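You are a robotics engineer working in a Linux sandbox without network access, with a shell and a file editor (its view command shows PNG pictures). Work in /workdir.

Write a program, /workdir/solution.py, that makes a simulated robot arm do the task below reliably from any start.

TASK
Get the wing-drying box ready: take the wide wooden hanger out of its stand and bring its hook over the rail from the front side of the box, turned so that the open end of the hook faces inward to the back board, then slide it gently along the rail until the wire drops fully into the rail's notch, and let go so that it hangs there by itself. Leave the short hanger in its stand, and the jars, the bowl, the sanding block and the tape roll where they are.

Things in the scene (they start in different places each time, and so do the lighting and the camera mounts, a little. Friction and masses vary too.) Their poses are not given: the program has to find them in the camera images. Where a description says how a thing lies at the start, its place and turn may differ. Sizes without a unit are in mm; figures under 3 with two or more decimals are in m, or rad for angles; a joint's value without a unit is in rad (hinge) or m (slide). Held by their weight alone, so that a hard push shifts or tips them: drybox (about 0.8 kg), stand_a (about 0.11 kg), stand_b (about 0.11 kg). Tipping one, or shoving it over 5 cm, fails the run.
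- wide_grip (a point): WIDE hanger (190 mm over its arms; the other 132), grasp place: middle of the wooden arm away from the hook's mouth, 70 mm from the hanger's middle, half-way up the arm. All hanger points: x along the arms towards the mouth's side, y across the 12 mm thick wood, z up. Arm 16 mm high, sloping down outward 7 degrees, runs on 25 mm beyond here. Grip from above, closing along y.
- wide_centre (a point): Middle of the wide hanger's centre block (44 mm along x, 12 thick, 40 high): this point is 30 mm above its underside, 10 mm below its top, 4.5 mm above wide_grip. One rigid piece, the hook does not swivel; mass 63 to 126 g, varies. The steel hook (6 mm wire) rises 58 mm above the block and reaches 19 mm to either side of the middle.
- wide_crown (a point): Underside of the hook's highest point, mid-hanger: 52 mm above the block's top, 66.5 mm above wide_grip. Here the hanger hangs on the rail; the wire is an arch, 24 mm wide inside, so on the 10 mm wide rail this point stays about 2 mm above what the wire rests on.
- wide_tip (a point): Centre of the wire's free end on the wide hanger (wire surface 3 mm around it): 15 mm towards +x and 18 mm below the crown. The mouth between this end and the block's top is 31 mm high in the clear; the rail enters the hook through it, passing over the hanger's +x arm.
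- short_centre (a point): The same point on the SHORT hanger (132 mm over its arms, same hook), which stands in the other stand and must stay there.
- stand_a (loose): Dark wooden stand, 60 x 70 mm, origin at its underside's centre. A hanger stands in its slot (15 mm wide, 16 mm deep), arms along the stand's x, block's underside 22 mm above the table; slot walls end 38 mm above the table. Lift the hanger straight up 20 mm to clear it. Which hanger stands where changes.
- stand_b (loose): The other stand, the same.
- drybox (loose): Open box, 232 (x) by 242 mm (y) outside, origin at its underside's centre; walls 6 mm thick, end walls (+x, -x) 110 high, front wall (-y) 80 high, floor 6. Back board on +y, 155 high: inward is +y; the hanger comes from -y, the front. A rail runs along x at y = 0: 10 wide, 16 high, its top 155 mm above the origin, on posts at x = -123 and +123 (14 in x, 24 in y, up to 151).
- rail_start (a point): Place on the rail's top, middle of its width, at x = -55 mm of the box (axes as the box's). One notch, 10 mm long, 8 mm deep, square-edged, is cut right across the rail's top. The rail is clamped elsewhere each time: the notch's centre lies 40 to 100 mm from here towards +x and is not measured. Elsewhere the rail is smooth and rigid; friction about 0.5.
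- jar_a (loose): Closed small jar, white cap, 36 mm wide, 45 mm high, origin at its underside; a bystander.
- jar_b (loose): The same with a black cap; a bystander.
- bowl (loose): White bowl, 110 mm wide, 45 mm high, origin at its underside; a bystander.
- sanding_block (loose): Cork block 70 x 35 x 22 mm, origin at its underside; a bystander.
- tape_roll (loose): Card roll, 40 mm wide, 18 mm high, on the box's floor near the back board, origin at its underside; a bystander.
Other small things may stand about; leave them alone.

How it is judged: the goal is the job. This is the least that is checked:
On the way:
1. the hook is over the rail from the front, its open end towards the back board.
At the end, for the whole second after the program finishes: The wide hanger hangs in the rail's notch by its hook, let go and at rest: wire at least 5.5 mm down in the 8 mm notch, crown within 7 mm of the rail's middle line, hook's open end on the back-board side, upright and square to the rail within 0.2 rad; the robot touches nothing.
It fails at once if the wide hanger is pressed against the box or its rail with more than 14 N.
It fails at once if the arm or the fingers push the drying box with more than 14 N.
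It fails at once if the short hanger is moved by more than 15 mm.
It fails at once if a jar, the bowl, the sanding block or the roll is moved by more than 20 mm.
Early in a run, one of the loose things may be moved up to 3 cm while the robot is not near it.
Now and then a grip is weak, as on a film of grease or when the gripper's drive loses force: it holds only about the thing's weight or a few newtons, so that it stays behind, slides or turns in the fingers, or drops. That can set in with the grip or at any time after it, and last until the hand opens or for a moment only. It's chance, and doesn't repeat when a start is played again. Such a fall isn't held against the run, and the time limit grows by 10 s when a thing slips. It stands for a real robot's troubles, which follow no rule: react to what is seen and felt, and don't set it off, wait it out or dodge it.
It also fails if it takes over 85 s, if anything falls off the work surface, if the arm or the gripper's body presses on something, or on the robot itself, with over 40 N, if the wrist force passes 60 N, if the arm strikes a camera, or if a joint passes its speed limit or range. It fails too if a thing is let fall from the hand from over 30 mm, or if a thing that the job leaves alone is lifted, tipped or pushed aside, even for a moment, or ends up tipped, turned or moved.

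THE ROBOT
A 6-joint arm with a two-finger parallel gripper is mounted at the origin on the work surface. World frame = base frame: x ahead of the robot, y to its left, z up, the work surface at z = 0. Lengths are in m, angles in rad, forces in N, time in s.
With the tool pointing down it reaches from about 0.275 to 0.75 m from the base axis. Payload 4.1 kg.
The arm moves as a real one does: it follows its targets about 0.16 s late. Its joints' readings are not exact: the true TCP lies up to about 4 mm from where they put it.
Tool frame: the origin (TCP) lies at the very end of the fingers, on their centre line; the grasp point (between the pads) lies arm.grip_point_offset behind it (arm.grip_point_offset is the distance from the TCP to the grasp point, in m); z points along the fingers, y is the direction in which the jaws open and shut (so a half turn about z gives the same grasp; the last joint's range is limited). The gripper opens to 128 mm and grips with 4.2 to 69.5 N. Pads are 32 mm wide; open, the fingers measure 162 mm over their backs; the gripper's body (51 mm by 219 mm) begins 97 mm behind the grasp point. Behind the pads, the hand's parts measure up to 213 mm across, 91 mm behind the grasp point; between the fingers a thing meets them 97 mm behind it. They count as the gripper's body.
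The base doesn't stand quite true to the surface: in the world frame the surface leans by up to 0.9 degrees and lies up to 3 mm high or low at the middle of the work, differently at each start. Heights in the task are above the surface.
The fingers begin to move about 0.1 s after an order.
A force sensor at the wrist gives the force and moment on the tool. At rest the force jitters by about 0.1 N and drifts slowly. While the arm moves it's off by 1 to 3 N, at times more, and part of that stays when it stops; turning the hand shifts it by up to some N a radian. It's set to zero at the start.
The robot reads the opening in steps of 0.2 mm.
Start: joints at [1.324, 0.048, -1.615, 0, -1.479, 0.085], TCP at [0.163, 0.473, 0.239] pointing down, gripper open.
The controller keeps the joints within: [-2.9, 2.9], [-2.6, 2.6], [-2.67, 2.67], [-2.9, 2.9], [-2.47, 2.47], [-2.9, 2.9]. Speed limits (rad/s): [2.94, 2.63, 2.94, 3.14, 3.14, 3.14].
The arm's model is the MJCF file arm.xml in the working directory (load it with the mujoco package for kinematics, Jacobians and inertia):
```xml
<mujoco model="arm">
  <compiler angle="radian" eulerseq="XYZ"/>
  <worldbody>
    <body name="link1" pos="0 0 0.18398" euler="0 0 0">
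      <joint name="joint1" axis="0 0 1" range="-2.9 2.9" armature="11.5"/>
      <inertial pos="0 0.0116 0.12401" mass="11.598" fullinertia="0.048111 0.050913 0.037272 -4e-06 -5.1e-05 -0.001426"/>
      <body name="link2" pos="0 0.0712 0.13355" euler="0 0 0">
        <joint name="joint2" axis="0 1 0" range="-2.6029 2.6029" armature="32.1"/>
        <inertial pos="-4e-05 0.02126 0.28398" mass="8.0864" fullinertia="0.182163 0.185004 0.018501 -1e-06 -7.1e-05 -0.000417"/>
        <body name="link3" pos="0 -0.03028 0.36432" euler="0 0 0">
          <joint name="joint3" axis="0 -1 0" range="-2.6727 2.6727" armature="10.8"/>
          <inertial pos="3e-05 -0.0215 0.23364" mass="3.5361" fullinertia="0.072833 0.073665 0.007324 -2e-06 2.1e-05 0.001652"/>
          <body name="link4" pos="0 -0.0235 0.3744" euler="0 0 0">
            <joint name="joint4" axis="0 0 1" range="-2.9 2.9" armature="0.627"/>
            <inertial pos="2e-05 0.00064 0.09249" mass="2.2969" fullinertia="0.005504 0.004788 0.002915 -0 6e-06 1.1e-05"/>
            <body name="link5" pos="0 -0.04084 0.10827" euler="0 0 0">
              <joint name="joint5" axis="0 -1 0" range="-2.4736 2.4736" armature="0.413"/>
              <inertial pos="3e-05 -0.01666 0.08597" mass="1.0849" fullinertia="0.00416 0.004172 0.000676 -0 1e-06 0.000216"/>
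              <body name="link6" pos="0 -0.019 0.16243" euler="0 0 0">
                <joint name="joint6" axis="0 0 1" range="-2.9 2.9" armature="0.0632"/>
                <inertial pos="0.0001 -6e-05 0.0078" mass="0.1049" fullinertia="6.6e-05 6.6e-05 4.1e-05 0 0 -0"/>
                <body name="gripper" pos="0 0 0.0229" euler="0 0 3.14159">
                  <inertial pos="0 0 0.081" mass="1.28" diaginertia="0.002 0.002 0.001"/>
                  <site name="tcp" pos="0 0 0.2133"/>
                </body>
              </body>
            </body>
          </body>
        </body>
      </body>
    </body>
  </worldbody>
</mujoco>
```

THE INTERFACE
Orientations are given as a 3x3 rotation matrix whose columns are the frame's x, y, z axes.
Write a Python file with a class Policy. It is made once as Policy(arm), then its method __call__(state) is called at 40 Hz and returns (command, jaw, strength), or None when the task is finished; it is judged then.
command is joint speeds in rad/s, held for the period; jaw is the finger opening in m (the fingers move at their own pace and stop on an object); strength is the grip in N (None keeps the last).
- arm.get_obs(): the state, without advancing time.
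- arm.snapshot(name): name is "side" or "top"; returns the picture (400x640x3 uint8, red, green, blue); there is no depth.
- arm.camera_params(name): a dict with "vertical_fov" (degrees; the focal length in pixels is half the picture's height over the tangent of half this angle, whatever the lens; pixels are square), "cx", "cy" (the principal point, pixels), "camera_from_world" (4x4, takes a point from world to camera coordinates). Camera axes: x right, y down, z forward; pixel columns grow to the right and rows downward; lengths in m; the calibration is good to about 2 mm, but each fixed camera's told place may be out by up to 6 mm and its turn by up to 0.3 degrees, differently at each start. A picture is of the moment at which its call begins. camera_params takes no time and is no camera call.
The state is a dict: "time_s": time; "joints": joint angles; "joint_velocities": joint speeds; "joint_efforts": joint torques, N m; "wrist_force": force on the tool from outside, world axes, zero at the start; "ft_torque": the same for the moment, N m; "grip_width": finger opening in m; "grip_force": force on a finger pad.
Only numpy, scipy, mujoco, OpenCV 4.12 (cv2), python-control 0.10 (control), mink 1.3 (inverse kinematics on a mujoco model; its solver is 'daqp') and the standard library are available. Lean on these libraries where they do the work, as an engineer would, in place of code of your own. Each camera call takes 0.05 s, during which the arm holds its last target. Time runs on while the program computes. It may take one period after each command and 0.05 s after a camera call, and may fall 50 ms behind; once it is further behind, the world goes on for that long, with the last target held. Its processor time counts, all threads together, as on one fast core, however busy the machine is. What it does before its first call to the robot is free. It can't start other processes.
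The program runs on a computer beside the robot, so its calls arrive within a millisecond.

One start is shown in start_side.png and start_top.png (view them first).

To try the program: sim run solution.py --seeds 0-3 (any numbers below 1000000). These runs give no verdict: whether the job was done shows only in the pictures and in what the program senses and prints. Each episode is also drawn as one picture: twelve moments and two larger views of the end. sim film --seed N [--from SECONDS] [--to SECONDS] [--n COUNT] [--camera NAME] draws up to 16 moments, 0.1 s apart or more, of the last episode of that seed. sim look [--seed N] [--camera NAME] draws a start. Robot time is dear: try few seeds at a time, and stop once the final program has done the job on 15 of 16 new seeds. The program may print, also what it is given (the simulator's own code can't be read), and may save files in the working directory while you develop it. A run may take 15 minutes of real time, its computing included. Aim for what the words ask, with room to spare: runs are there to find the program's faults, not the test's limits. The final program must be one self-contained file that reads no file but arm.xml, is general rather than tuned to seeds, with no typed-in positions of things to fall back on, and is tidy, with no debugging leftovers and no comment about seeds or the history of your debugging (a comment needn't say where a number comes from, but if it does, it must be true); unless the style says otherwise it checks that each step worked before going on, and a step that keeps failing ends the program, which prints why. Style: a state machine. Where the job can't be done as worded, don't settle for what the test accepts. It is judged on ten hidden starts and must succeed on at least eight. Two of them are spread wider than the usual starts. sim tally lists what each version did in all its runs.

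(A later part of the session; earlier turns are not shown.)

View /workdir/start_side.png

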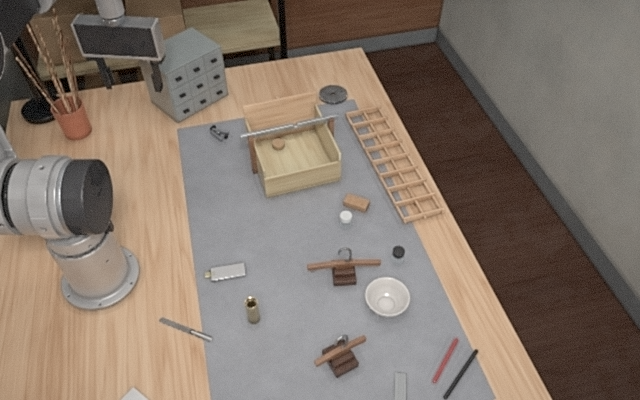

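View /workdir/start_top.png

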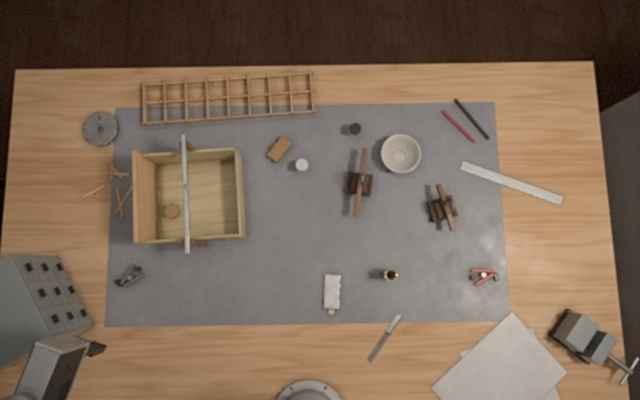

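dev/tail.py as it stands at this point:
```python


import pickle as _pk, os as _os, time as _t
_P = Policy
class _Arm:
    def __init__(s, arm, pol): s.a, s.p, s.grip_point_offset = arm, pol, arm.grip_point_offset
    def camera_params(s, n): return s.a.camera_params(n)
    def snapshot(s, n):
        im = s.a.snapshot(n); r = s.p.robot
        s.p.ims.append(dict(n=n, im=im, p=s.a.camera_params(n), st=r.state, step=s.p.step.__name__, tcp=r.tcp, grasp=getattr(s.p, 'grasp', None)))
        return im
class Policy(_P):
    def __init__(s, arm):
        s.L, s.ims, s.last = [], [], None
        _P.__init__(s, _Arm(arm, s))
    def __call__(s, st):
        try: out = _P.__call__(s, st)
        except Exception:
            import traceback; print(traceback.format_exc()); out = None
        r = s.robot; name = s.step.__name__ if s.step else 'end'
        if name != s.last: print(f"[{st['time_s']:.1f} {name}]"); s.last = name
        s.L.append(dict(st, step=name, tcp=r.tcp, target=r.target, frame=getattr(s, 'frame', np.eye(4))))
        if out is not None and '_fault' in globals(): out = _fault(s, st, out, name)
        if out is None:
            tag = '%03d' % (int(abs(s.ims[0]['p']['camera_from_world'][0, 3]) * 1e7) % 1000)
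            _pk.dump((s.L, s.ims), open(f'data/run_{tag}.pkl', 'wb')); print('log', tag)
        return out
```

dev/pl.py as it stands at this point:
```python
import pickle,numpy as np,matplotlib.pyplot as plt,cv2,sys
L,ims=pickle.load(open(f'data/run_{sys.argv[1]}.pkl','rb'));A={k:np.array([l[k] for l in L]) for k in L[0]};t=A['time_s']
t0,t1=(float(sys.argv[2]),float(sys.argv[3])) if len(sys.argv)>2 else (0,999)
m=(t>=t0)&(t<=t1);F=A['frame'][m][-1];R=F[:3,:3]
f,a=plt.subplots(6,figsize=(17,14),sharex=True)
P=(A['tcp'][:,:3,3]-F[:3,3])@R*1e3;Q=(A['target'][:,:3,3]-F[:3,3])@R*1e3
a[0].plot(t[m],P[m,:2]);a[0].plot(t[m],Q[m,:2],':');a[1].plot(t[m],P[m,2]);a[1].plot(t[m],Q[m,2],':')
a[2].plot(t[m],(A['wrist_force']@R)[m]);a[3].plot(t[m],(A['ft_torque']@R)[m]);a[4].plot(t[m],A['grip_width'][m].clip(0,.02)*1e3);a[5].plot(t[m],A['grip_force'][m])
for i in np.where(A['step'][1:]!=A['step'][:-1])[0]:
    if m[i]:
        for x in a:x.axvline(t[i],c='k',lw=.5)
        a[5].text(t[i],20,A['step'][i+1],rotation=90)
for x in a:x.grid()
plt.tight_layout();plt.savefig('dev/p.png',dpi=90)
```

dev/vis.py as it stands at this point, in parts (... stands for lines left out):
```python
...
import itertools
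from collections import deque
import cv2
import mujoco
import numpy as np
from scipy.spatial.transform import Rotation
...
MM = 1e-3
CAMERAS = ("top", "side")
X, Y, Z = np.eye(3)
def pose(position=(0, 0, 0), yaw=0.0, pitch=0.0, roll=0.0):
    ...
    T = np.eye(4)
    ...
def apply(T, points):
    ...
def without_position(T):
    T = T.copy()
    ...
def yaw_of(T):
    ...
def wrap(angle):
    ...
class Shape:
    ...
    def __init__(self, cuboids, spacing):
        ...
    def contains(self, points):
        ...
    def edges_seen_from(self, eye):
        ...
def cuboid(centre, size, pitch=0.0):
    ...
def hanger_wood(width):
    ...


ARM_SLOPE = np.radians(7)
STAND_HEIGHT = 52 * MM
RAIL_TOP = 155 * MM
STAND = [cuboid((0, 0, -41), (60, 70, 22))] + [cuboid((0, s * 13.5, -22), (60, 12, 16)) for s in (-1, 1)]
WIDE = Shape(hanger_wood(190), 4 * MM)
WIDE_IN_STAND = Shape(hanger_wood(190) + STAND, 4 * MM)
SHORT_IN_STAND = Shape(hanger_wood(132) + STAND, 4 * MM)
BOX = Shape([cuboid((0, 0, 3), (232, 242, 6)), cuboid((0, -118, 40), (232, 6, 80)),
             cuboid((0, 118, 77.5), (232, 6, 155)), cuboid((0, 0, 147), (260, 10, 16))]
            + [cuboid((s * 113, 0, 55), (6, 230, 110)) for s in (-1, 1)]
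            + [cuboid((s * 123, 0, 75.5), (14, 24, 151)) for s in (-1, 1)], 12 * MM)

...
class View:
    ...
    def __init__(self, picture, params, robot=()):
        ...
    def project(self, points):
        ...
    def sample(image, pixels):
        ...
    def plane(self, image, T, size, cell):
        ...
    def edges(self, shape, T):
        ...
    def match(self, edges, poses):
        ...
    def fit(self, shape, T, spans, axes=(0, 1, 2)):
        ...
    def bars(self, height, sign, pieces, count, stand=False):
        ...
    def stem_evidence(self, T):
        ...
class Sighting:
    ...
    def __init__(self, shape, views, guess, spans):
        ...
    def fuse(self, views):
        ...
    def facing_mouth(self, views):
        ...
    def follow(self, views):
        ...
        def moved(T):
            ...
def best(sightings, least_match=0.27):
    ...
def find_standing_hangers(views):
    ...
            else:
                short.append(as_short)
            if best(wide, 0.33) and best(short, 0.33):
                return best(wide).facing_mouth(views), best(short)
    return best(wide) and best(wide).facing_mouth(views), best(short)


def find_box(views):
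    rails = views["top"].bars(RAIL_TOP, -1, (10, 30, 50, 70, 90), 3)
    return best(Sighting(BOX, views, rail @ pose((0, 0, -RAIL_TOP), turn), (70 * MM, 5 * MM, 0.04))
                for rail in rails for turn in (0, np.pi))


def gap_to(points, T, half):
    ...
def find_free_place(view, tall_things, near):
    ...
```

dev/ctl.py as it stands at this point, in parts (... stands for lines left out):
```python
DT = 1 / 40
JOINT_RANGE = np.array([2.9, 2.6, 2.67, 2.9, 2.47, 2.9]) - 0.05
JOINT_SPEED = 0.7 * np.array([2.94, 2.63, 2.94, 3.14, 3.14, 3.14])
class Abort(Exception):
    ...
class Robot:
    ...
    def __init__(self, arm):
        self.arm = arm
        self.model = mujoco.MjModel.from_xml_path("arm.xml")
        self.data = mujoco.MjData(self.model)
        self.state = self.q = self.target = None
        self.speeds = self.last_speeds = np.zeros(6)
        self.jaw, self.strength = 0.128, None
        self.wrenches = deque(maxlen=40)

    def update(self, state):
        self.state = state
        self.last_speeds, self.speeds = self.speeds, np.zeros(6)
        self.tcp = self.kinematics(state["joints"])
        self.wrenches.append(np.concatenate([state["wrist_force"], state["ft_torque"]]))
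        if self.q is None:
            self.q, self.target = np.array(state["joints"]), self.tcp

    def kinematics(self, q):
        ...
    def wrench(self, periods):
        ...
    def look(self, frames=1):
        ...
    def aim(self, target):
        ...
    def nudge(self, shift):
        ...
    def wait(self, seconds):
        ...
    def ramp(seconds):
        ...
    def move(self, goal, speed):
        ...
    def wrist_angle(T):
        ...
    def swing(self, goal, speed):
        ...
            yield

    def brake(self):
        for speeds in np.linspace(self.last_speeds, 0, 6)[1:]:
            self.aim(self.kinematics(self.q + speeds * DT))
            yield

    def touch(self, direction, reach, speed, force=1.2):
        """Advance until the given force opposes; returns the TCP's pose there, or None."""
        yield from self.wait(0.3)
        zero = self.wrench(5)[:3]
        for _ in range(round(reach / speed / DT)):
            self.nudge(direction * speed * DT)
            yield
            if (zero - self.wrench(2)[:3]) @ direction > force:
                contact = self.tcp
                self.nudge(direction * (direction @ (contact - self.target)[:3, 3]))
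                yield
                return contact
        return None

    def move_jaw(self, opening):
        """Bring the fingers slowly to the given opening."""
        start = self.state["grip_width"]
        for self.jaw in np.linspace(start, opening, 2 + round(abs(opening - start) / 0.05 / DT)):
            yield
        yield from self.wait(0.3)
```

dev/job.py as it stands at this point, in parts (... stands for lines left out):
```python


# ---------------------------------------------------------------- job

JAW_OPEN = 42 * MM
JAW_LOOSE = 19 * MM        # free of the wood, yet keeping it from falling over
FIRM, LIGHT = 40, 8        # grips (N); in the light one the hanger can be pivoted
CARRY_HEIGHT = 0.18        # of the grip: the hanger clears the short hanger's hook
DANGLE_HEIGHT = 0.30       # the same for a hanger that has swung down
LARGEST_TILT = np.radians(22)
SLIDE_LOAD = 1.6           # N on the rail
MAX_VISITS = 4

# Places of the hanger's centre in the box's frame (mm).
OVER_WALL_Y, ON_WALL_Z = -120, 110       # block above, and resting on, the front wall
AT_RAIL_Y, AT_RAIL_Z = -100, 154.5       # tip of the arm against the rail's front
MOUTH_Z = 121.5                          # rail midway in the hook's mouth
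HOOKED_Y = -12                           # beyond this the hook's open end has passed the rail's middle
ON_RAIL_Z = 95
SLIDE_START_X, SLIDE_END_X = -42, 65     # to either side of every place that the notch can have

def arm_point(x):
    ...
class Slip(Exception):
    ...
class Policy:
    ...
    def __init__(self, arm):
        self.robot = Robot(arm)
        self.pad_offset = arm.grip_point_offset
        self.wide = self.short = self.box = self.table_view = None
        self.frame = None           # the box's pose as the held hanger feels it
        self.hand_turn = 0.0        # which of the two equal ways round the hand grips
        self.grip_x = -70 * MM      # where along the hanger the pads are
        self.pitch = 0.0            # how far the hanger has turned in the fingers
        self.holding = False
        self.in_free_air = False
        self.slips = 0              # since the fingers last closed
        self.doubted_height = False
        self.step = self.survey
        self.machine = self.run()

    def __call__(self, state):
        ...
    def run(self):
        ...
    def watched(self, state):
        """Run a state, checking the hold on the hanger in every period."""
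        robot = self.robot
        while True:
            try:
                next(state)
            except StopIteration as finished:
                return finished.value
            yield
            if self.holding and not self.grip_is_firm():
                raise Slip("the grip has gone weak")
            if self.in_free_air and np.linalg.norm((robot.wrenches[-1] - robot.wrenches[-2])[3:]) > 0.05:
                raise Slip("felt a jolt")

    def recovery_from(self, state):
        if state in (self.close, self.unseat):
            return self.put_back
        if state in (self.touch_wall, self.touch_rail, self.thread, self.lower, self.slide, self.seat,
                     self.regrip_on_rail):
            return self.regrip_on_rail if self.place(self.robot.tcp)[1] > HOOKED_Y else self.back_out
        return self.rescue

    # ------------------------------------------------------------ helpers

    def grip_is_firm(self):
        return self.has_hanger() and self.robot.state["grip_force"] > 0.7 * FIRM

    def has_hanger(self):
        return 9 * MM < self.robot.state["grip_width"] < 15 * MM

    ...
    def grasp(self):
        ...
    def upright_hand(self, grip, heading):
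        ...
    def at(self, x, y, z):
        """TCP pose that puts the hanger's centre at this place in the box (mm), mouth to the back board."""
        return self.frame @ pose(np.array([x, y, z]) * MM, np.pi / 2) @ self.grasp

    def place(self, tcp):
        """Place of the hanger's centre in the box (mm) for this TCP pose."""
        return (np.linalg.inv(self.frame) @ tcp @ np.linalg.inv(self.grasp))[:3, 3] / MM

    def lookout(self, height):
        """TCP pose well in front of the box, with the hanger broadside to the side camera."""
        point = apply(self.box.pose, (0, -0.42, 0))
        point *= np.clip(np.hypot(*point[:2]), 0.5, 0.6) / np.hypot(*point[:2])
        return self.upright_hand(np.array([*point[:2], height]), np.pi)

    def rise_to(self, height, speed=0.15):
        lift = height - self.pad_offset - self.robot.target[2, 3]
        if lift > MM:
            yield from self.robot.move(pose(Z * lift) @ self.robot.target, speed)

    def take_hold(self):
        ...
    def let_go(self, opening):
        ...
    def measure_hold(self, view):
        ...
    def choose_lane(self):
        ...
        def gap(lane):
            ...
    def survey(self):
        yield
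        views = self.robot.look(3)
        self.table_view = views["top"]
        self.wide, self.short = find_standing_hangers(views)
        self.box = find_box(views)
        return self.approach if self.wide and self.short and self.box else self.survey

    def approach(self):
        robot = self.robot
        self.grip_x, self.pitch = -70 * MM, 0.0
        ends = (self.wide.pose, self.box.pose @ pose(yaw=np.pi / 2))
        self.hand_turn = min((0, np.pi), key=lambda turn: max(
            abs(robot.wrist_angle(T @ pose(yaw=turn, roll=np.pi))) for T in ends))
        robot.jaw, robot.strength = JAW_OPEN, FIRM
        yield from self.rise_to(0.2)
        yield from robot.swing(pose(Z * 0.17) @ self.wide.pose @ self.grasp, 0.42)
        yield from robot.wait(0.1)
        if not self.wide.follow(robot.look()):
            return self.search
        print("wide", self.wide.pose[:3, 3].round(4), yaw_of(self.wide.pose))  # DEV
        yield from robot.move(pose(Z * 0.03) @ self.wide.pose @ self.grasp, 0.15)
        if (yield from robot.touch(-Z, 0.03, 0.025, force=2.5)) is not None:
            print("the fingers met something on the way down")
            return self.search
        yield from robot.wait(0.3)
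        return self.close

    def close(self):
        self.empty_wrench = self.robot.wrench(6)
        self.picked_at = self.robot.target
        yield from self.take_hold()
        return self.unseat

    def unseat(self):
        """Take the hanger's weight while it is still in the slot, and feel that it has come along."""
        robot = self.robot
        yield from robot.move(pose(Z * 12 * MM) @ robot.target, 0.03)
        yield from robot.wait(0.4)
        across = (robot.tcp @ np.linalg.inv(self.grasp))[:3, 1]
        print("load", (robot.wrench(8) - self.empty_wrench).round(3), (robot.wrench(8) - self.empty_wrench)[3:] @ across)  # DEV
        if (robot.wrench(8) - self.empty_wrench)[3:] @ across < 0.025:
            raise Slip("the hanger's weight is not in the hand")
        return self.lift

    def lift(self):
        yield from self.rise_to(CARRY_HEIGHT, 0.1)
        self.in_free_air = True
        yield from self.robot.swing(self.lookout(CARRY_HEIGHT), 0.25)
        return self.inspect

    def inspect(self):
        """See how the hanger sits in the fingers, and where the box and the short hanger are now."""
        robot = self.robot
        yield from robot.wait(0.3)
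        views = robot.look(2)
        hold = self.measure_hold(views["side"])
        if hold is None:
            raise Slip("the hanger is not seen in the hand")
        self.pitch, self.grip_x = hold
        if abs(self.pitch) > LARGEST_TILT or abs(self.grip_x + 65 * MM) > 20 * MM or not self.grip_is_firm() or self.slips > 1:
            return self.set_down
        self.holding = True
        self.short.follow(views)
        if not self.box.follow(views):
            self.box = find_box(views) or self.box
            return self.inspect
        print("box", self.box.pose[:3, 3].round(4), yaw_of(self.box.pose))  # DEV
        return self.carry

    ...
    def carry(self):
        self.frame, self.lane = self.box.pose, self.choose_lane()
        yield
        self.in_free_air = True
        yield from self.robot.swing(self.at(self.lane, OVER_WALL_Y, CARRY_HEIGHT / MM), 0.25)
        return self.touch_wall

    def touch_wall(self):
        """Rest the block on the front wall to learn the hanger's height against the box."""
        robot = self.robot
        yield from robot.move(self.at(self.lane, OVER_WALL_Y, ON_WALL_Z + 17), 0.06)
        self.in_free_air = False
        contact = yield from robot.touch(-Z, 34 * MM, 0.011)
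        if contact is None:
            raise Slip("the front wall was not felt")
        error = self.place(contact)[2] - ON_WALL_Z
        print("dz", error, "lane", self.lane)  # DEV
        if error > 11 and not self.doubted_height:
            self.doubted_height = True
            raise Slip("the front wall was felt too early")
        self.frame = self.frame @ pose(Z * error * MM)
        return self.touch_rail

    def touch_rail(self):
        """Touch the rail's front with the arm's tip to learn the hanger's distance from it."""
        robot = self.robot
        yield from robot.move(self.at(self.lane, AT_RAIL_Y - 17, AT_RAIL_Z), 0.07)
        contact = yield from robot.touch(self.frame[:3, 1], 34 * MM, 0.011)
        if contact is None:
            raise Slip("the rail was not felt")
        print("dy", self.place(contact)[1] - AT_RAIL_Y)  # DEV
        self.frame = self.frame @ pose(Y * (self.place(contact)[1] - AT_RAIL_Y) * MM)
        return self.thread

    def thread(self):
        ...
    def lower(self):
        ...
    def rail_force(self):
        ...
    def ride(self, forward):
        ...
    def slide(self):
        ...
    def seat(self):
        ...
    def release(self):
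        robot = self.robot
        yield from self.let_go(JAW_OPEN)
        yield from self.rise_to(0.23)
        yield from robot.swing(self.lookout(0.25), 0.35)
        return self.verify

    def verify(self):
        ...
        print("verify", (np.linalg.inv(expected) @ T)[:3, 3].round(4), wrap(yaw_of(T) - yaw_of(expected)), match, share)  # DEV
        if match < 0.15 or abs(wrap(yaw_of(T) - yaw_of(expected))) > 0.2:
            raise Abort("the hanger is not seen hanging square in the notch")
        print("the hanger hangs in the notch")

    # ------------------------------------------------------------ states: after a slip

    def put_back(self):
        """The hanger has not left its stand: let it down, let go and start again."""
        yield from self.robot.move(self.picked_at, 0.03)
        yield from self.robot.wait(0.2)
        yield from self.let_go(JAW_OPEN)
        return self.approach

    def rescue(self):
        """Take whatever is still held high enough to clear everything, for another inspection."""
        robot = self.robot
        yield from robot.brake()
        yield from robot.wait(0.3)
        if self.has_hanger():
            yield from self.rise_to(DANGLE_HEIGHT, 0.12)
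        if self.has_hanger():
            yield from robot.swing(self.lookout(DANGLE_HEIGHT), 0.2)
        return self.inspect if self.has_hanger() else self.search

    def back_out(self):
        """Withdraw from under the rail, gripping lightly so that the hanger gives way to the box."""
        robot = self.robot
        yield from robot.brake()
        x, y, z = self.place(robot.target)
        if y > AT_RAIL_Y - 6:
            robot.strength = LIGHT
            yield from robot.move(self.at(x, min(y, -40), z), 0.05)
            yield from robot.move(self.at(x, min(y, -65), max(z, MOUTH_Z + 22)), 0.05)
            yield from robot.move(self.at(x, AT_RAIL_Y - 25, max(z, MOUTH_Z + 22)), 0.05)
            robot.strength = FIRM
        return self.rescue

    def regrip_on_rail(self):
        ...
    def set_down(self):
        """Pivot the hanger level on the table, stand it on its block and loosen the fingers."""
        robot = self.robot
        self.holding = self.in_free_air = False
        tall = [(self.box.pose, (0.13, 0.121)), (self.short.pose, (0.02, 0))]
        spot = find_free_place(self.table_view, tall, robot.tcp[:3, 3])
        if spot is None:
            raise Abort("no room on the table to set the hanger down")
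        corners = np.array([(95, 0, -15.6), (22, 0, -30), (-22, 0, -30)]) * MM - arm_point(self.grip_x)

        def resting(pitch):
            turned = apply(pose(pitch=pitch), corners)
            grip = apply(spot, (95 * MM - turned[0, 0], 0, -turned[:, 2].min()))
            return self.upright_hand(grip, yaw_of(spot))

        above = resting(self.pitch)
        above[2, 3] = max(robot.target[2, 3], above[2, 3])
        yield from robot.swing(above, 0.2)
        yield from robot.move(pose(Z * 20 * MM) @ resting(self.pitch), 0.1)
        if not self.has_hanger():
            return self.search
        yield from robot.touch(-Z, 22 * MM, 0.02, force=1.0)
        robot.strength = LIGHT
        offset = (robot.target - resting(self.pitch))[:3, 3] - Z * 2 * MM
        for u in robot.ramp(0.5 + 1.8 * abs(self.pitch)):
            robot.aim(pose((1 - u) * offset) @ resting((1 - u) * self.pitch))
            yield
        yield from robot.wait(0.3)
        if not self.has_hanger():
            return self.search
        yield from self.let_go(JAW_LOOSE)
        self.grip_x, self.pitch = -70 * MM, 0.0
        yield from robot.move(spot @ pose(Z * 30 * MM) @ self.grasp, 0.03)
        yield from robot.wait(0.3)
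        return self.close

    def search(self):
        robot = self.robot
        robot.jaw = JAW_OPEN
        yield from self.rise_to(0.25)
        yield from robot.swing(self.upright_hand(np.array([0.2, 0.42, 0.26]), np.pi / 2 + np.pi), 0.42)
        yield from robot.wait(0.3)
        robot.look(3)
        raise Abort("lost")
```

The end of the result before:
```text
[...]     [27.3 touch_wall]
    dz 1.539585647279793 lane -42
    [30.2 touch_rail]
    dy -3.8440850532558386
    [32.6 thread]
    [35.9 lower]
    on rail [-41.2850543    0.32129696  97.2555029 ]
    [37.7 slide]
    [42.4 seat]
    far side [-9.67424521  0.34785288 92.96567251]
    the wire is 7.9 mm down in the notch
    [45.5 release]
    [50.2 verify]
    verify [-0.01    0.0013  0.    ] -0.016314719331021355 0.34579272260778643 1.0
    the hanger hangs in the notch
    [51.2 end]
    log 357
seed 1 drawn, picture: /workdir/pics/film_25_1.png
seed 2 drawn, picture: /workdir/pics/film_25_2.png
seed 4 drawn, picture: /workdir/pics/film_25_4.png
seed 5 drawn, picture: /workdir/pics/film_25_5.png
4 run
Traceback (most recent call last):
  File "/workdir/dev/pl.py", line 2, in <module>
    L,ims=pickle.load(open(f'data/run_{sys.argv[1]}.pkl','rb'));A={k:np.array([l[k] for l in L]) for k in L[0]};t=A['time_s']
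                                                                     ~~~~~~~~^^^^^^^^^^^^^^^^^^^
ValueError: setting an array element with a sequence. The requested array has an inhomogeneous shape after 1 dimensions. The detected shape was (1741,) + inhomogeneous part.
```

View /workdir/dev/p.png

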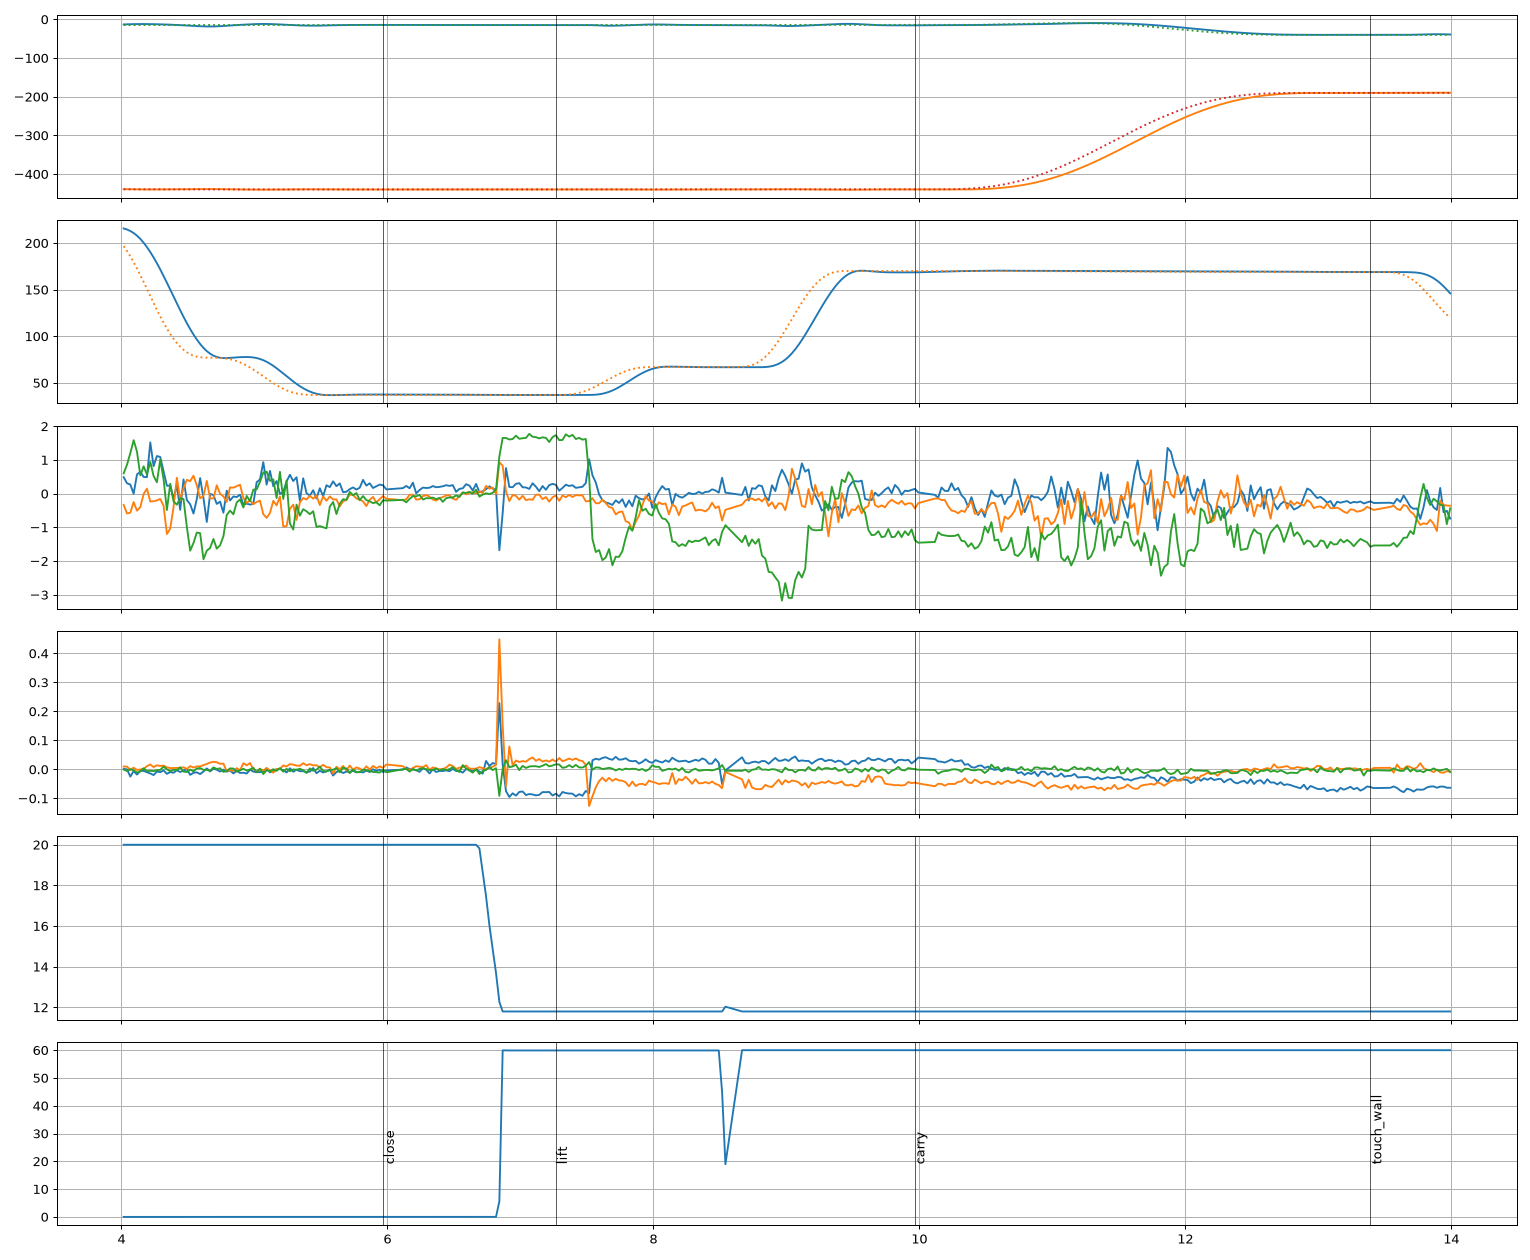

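```bash
cd /workdir; sed -i "s/;A={k:np.array/\nfor l in L:l['frame']=np.eye(4) if l['frame'] is None else l['frame']\nA={k:np.array/" dev/pl.py; python dev/pl.py 318 13 34; cat > dev/pk.py <<'E'
import pickle,sys,numpy as np
for tag in sys.argv[1:]:
    L,_=pickle.load(open(f'data/run_{tag}.pkl','rb'));o={}
    for a,b in zip(L,L[1:]):
        f,j=o.get(b['step'],(0,0));o[b['step']]=(max(f,np.linalg.norm(b['wrist_force'])),max(j,np.linalg.norm(b['ft_torque']-a['ft_torque'])))
    print(tag,' '.join(f'{k}:{f:.1f}/{j:.3f}' for k,(f,j) in o.items()))
E
python dev/pk.py 090 233 318 782 357
```

View /workdir/dev/p.png

```text
090 approach:4.9/0.040 close:2.8/0.328 unseat:2.7/0.067 lift:4.0/0.063 inspect:2.3/0.048 carry:3.4/0.035 touch_wall:5.4/0.139 touch_rail:10.3/0.352 thread:2.2/0.238 lower:1.8/0.073 slide:3.1/0.087 seat:2.7/0.123 release:3.5/0.062 verify:1.8/0.023 end:1.6/0.011
233 approach:2.9/0.035 close:1.4/0.181 unseat:2.0/0.041 lift:2.8/0.034 inspect:1.8/0.044 carry:2.6/0.028 touch_wall:3.5/0.119 touch_rail:8.7/0.557 thread:2.5/0.261 lower:2.4/0.083 slide:3.3/0.081 seat:3.7/0.132 release:3.7/0.127 verify:1.0/0.020 end:0.8/0.007
318 approach:3.6/0.031 close:2.2/0.368 unseat:1.8/0.095 lift:2.8/0.057 inspect:1.5/0.049 carry:2.5/0.031 touch_wall:7.2/0.089 touch_rail:11.9/0.600 thread:2.5/0.302 lower:1.9/0.080 slide:2.2/0.092 seat:3.0/0.141 release:2.7/0.103 verify:0.6/0.023 end:0.2/0.014
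782 approach:2.9/0.036 close:1.2/0.176 unseat:2.0/0.125 lift:2.8/0.039 inspect:1.3/0.036 carry:2.9/0.026 touch_wall:3.9/0.087 touch_rail:8.3/0.326 thread:2.4/0.178 lower:2.2/0.069 slide:3.0/0.073 seat:2.0/0.093 release:2.6/0.043 verify:1.0/0.020 end:1.0/0.009
357 approach:3.8/0.054 close:1.8/0.311 unseat:1.5/0.050 put_back:0.6/0.059 lift:2.4/0.047 inspect:1.3/0.035 carry:3.1/0.048 rescue:2.5/0.054 touch_wall:6.6/0.124 touch_rail:12.7/0.479 thread:3.5/0.209 lower:1.8/0.071 slide:2.4/0.086 seat:2.8/0.154 release:2.8/0.115 verify:0.7/0.028 end:0.6/0.006
```

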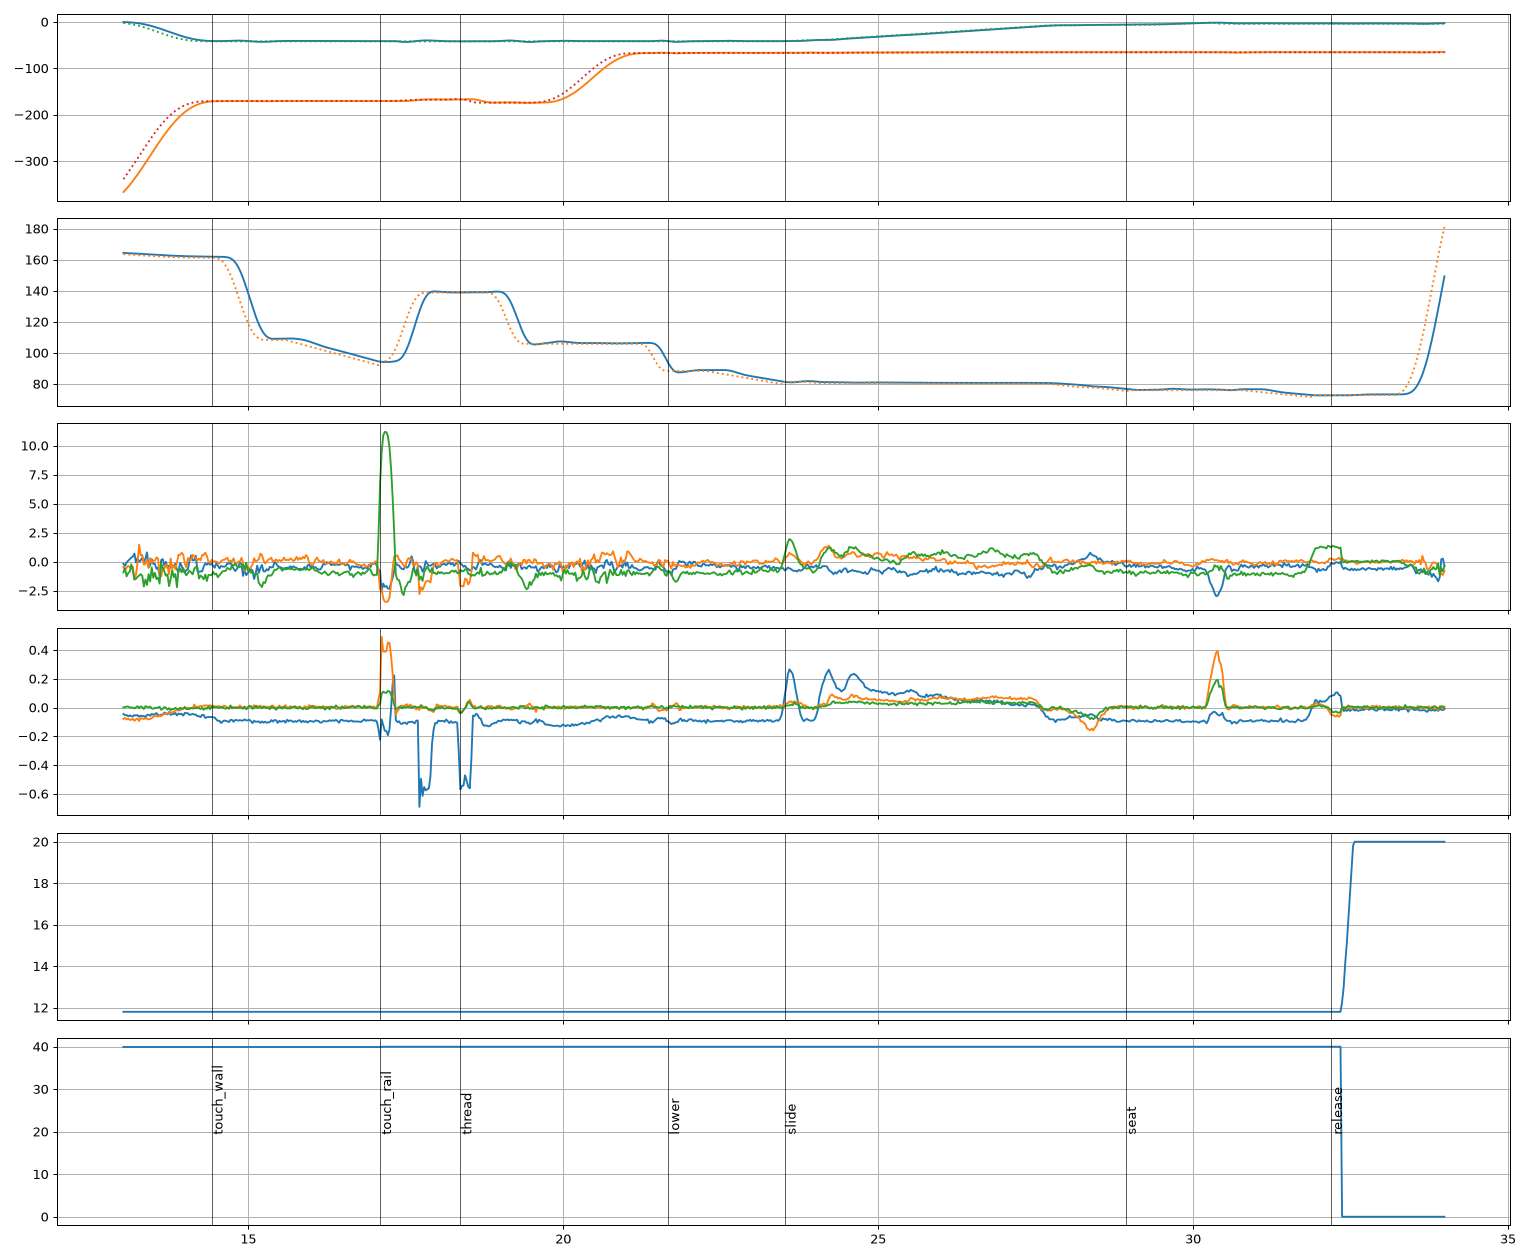

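```bash
cd /workdir; cat > dev/t6.py <<'E'
import pickle,sys,numpy as np,matplotlib.pyplot as plt
np.set_printoptions(precision=3,suppress=True,linewidth=200)
L,_=pickle.load(open('data/run_357.pkl','rb'))
print([(round(l['time_s'],2),round(l['grip_force'],1),round(l['grip_width']*1e3,1)) for l in L if 7.6<l['time_s']<9])
f,a=plt.subplots(6,figsize=(17,13))
for x,tag in zip(a,'698 090 233 318 782 357'.split()):
    L,_=pickle.load(open(f'data/run_{tag}.pkl','rb'));L=[l for l in L if l['step'] in('lift','inspect','carry','rescue','thread','touch_wall')]
    M=np.array([l['ft_torque']@l['tcp'][:3,:3] for l in L]);t=np.array([l['time_s'] for l in L])
    x.plot(t,M[:,1]);x.plot(t,M[:,0],lw=.5)
    d=np.array([M[i-2:i,1].mean()-M[i-6:i-2,1].mean() for i in range(6,len(M))]);x.plot(t[6:],d,'k',lw=.7);x.set_ylim(-.15,.15);x.grid()
plt.tight_layout();plt.savefig('dev/p.png',dpi=90)
E
python dev/t6.py
```

View /workdir/dev/p.png

```text
[(7.62, 0.0, 23.1), (7.65, 0.0, 21.9), (7.67, 0.0, 20.8), (7.7, 0.0, 19.6), (7.72, 0.0, 18.2), (7.75, 0.0, 17.0), (7.78, 0.0, 15.8), (7.8, 0.0, 14.6), (7.83, 0.0, 13.5), (7.85, 5.3, 12.3), (7.88, 39.9, 11.8), (7.9, 39.9, 11.8), (7.92, 39.9, 11.8), (7.95, 39.9, 11.8), (7.97, 39.9, 11.8), (8.0, 39.9, 11.8), (8.03, 39.9, 11.8), (8.05, 22.5, 11.8), (8.07, 9.5, 12.0), (8.1, 4.2, 12.0), (8.12, 2.9, 12.0), (8.15, 2.5, 12.0), (8.18, 2.4, 12.0), (8.2, 2.4, 12.0), (8.22, 2.4, 12.0), (8.25, 2.4, 12.0), (8.28, 2.3, 12.0), (8.3, 2.3, 12.0), (8.32, 2.3, 12.0), (8.35, 2.3, 12.0), (8.38, 2.3, 12.0), (8.4, 2.3, 12.0), (8.43, 2.3, 12.0), (8.45, 2.3, 12.0), (8.47, 2.3, 12.0), (8.5, 2.3, 12.0), (8.53, 2.3, 12.0), (8.55, 2.3, 12.0), (8.57, 2.3, 12.0), (8.6, 2.3, 12.0), (8.62, 2.3, 12.0), (8.65, 40.0, 11.8), (8.68, 0.1, 12.3), (8.7, 0.0, 13.2), (8.72, 0.0, 14.2), (8.75, 0.0, 15.3), (8.78, 0.0, 16.5), (8.8, 0.0, 17.5), (8.82, 0.0, 18.6), (8.85, 0.0, 19.8), (8.88, 0.0, 21.0), (8.9, 0.0, 22.2), (8.93, 0.0, 23.6), (8.95, 0.0, 24.8), (8.97, 0.0, 26.0)]
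```

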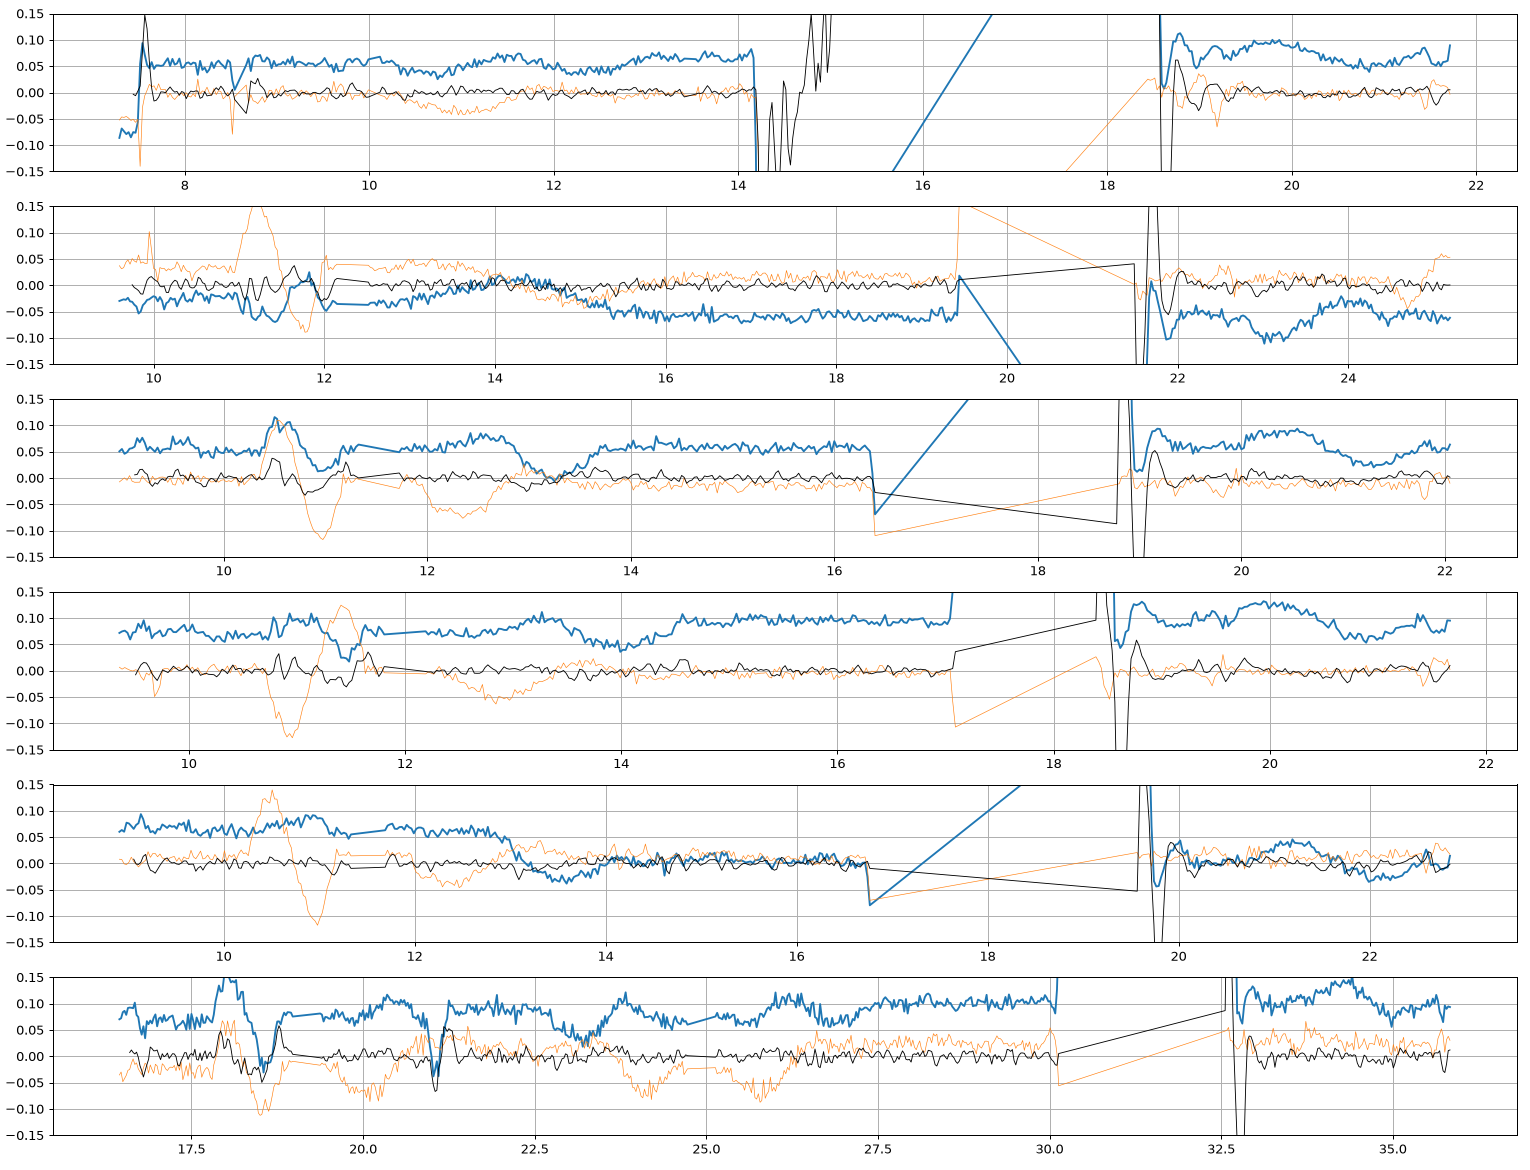

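```bash
cd /workdir; python - <<'E'
def sub(s,a,b):
    assert s.count(a)==1,(s.count(a),a); return s.replace(a,b)
def between(s,a,b,new):
    i=s.index(a);j=s.index(b,i) if b else len(s);return s[:i]+new+s[j:]
v=open('dev/vis.py').read()
v=sub(v,'WIDE_IN_STAND =','''LAID_FLAT = pose(roll=-np.pi / 2)     # a hanger on its side, in a level frame whose y points to the hook
WIDE_LYING = Shape([(LAID_FLAT @ T, half) for T, half in hanger_wood(190)], 4 * MM)
WIDE_IN_STAND =''')
v=sub(v,'def find_box','''def find_fallen_hanger(views, short):
    """The wide hanger out of its stand, lying flat or standing on its block, or None."""
    found = []
    for bar in views["top"].bars(12 * MM, 1, (35, 55, 78), 4):
        if np.linalg.norm((bar - short.pose)[:2, 3]) > 50 * MM:
            for shape, height, turn in ((WIDE_LYING, 6, 0), (WIDE_LYING, 6, np.pi), (WIDE, 30, 0)):
                guess = pose((*bar[:2, 3], height * MM), yaw_of(bar) + turn)
                found.append(Sighting(shape, views, guess, (30 * MM, 12 * MM, 0.1)))
    print([(s.shape is WIDE, s.pose[:2, 3].round(3), round(s.match, 2)) for s in found])  # DEV
    return best(found, 0.33)


def find_box''')
open('dev/vis.py','w').write(v)

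c=open('dev/ctl.py').read()
c=between(c,'    def aim(','    def nudge','''    def solve(self, target, iterations):
        """Joint angles for a TCP pose, going on from the present ones; None if it is out of reach."""
        q, jacobian = self.q.copy(), np.zeros((6, 6))
        for _ in range(iterations):
            T = self.kinematics(q)
            mujoco.mj_comPos(self.model, self.data)
            mujoco.mj_jacSite(self.model, self.data, jacobian[:3], jacobian[3:], 0)
            error = np.concatenate([(target - T)[:3, 3],
                                    Rotation.from_matrix(target[:3, :3] @ T[:3, :3].T).as_rotvec()])
            step = jacobian.T @ np.linalg.solve(jacobian @ jacobian.T + 1e-5 * np.eye(6), error)
            q += step / max(1, np.abs(step).max() / 0.3)
        return q if np.all(np.abs(q) < JOINT_RANGE) and np.linalg.norm(error[:3]) < 5 * MM else None

    def aim(self, target):
        """Set this period's joint speeds so that the TCP's target becomes the given pose."""
        q = self.solve(target, 3)
        if q is None:
            raise Abort("a pose is out of the arm's reach")
        speeds = (q - self.q) / DT
        self.speeds = speeds / max(1, np.max(np.abs(speeds) / JOINT_SPEED))
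        self.q, self.target = self.q + self.speeds * DT, target

''')
c=between(c,'    def touch(','    def move_jaw','''    def touch(self, direction, reach, speed, force=1.2):
        """Advance until this force, or its moment on a short lever, is felt; returns the TCP's pose there, or None."""
        yield from self.wait(0.35)
        zero = self.wrench(5)
        for _ in range(round(reach / speed / DT)):
            self.nudge(direction * speed * DT)
            yield
            change = self.wrench(2) - zero
            if -change[:3] @ direction > 1.3 * force or np.linalg.norm(change[3:]) > 0.08 * force:
                contact = self.tcp
                self.nudge(direction * (direction @ (contact - self.target)[:3, 3]))
                yield
                return contact
        return None

''')
c=sub(c,'''            self.q, self.target = np.array(state["joints"]), self.tcp''','''            self.q, self.target, self.home = np.array(state["joints"]), self.tcp, self.tcp''')
c=sub(c,'self.state = self.q = self.target = None','self.state = self.tcp = self.q = self.target = self.home = None')
c=sub(c,'''        self.state = state
''','''        self.jolt = 0.0
        if self.state and state["time_s"] - self.state["time_s"] < 2 * DT:
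            self.jolt = np.linalg.norm(state["ft_torque"] - self.state["ft_torque"])
        self.state = state
''')
c=sub(c,'        self.wrenches = deque(maxlen=40)\n','        self.wrenches = deque(maxlen=40)\n        self.jolt = 0.0     # change of the wrist moment in the last period\n')
open('dev/ctl.py','w').write(c)

j=open('dev/job.py').read()
j=sub(j,'FIRM, LIGHT = 40, 8 ','FIRM, LIGHT = 30, 8 ')
j=between(j,'CARRY_HEIGHT =','LARGEST','''CARRY_HEIGHT = 0.295       # of the grip: even a hanger that has swung down clears the short hanger's hook
''')
j=sub(j,'MAX_VISITS = 4','MAX_VISITS = 5')
j=sub(j,'= -120, 110','= -126, 110')
j=sub(j,'np.linalg.norm((robot.wrenches[-1] - robot.wrenches[-2])[3:]) > 0.05','robot.jolt > 0.08')
j=sub(j,'        self.doubted_height = False\n','        self.doubts = set()         # surprising measurements that have already been made twice\n')
j=between(j,'    def recovery_from','        if state in (self.touch_wall','''    def recovery_from(self, state):
        if state in (self.close, self.unseat, self.lift) and (self.robot.tcp - self.picked_at)[2, 3] < 30 * MM:
            return self.put_back
''')
j=sub(j,'''    def grip_is_firm''','''    def doubt(self, what):
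        """Treat a surprising measurement as a slip, unless it has come up before."""
        if what not in self.doubts:
            self.doubts.add(what)
            raise Slip(what)

    def grip_is_firm''')
j=between(j,'    def lookout','    def rise_to','''    def lookout(self):
        """TCP pose well in front of the box, where a held hanger is broadside to the side camera."""
        point = apply(self.box.pose, (0, -0.42, 0))
        point *= np.clip(np.hypot(*point[:2]), 0.5, 0.6) / np.hypot(*point[:2])
        return pose((*point[:2], CARRY_HEIGHT - self.pad_offset), roll=np.pi)

    def plan_grasp(self, hanger):
        """Aim for the grasp place of the hanger at this pose, the way round that suits the last joint best."""
        self.standing, self.grip_x, self.pitch = hanger, -70 * MM, 0.0
        self.hand_turn = min((0, np.pi), key=lambda turn: max(
            abs(self.robot.wrist_angle(T @ pose(yaw=turn, roll=np.pi)))
            for T in (hanger, self.box.pose @ pose(yaw=np.pi / 2))))

    def tall_things(self):
        return [(self.box.pose, (130 * MM, 121 * MM)), (self.short.pose, (20 * MM, 0))]

    def free_place(self):
        place = find_free_place(self.table_view, self.tall_things(), self.robot.tcp[:3, 3])
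        if place is None:
            raise Abort("no room on the table to stand the hanger")
        return place

''')
j=between(j,'    def approach','    def close','''    def approach(self):
        """Go over the hanger, and look whether it has been moved meanwhile."""
        robot = self.robot
        self.plan_grasp(self.wide.pose)
        robot.jaw, robot.strength = JAW_OPEN, FIRM
        yield from self.rise_to(0.2)
        yield from robot.swing(pose(Z * 0.17) @ self.standing @ self.grasp, 0.42)
        yield from robot.wait(0.1)
        if not self.wide.follow(robot.look()):
            return self.search
        self.standing = self.wide.pose
        print("wide", self.wide.pose[:3, 3].round(4), yaw_of(self.wide.pose))  # DEV
        return self.descend

    def descend(self):
        robot = self.robot
        yield from robot.move(pose(Z * 28 * MM) @ self.standing @ self.grasp, 0.15)
        if (yield from robot.touch(-Z, 28 * MM, 0.025, force=2.5)) is not None:
            print("the fingers met something on the way down")
            return self.search
        yield from robot.wait(0.3)
        return self.close

''')
j=between(j,'''        if (robot.wrench(8) - self.empty_wrench)[3:] @ across <''','    def inspect','''        moment = (robot.wrench(8) - self.empty_wrench)[3:] @ across
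        if moment < 0.02:
            raise Slip("the hanger's weight is not in the hand")
        if moment < 0.036:
            self.doubt("the hanger feels too light")
        return self.lift

    def lift(self):
        yield from self.rise_to(CARRY_HEIGHT, 0.14)
        self.in_free_air = True
        yield from self.robot.swing(self.lookout(), 0.25)
        return self.inspect

''')
j=sub(j,'''        if abs(self.pitch) > LARGEST_TILT or abs(self.grip_x + 65 * MM) > 20 * MM or not self.grip_is_firm() or self.slips > 1:
''','''        usable = abs(self.pitch) < LARGEST_TILT and -85 * MM < self.grip_x < -45 * MM
        if not (usable and self.grip_is_firm() and self.slips < 2):
''')
j=sub(j,'''        yield
        self.in_free_air = True
        yield from self.robot.swing(self.at(self.lane, OVER_WALL_Y, CARRY_HEIGHT / MM), 0.25)''','''        self.in_free_air = True
        yield from self.robot.swing(self.at(self.lane, OVER_WALL_Y, 260), 0.25)''')
j=sub(j,'ON_WALL_Z + 17), 0.06)','ON_WALL_Z + 11), 0.09)')
j=sub(j,'robot.touch(-Z, 34 * MM, 0.011)','robot.touch(-Z, 25 * MM, 0.005)')
j=between(j,'        if error > 11','        self.frame = self.frame @ pose(Z','''        if error > 9:
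            self.doubt("the front wall was felt too early")
''')
j=sub(j,'AT_RAIL_Y - 17, AT_RAIL_Z), 0.07)','OVER_WALL_Y, AT_RAIL_Z), 0.07)')
j=sub(j,'self.frame[:3, 1], 34 * MM, 0.011)','self.frame[:3, 1], 46 * MM, 0.012)')
j=sub(j,'self.lookout(0.25)','self.lookout()')
j=between(j,'    def put_back','    def back_out','''    def put_back(self):
        """The hanger has hardly left its place: let it down, let go and grip it anew."""
        robot = self.robot
        robot.strength = LIGHT
        yield from robot.brake()
        if not self.has_hanger():
            return self.search
        yield from robot.move(self.picked_at, 0.03)
        yield from robot.wait(0.2)
        yield from self.let_go(JAW_LOOSE)
        yield from robot.wait(0.2)
        return self.close if self.robot.retries_here() else self.search

    def rescue(self):
        """Take whatever is still held clear of everything, for another inspection."""
        robot = self.robot
        yield from robot.brake()
        yield from robot.wait(0.3)
        if self.has_hanger():
            yield from self.rise_to(CARRY_HEIGHT, 0.12)
        if self.has_hanger():
            yield from robot.swing(self.lookout(), 0.2)
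        return self.inspect if self.has_hanger() else self.search

'''.replace("self.close if self.robot.retries_here() else self.search","self.close"))
j=between(j,'        tall = [(self.box','        corners =','        spot = self.free_place()\n        spot = min((spot, spot @ pose(yaw=np.pi)), key=lambda T: abs(robot.wrist_angle(self.upright_hand(T[:3, 3], yaw_of(T)))))\n')
j=between(j,'    def search',None,'''    def search(self):
        """The hand is empty: go out of the cameras' way and find the hanger again."""
        robot = self.robot
        yield from self.let_go(max(robot.state["grip_width"], JAW_OPEN))
        yield from self.rise_to(0.25)
        yield from robot.swing(robot.home, 0.42)
        yield from robot.wait(0.2)
        views = robot.look(3)
        self.table_view = views["top"]
        self.short.follow(views)
        self.box.follow(views)
        found = find_fallen_hanger(views, self.short)
        in_stand, _ = find_standing_hangers(views, thorough=found is None)
        self.wide = best([s for s in (in_stand, found) if s], 0.33) or self.wide
        if self.wide not in (in_stand, found):
            raise Abort("the wide hanger is not seen in a stand or on the open table")
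        if self.wide.shape is WIDE_LYING:
            return self.pinch_hook
        self.wide.facing_mouth(views)
        return self.approach

    def pinch_hook(self):
        """Take the lying hanger by its hook, the hand leaning so that a quarter turn will stand it up."""
        robot = self.robot
        lying = self.wide.pose
        turn = min((0, np.pi), key=lambda turn: abs(robot.wrist_angle(lying @ pose(yaw=turn, roll=np.pi))))
        for lean in np.radians((35, 25, 15)):
            corner = lying @ pose((0, 50 * MM, -6 * MM), roll=-lean)
            pinch = corner @ pose(-Y * 16 * MM, turn + np.pi / 2, roll=np.pi)
            hand = apply(pinch, [(0, y, z) for y in (-0.11, 0, 0.11) for z in (-0.1, -0.17)])
            if robot.solve(pinch, 40) is not None and all(
                    gap_to(hand, *thing).min() > 35 * MM for thing in self.tall_things()):
                break
        else:
            raise Abort("the fallen hanger's hook can't be reached")
''')
open('dev/job.py','w').write(j)
E
```

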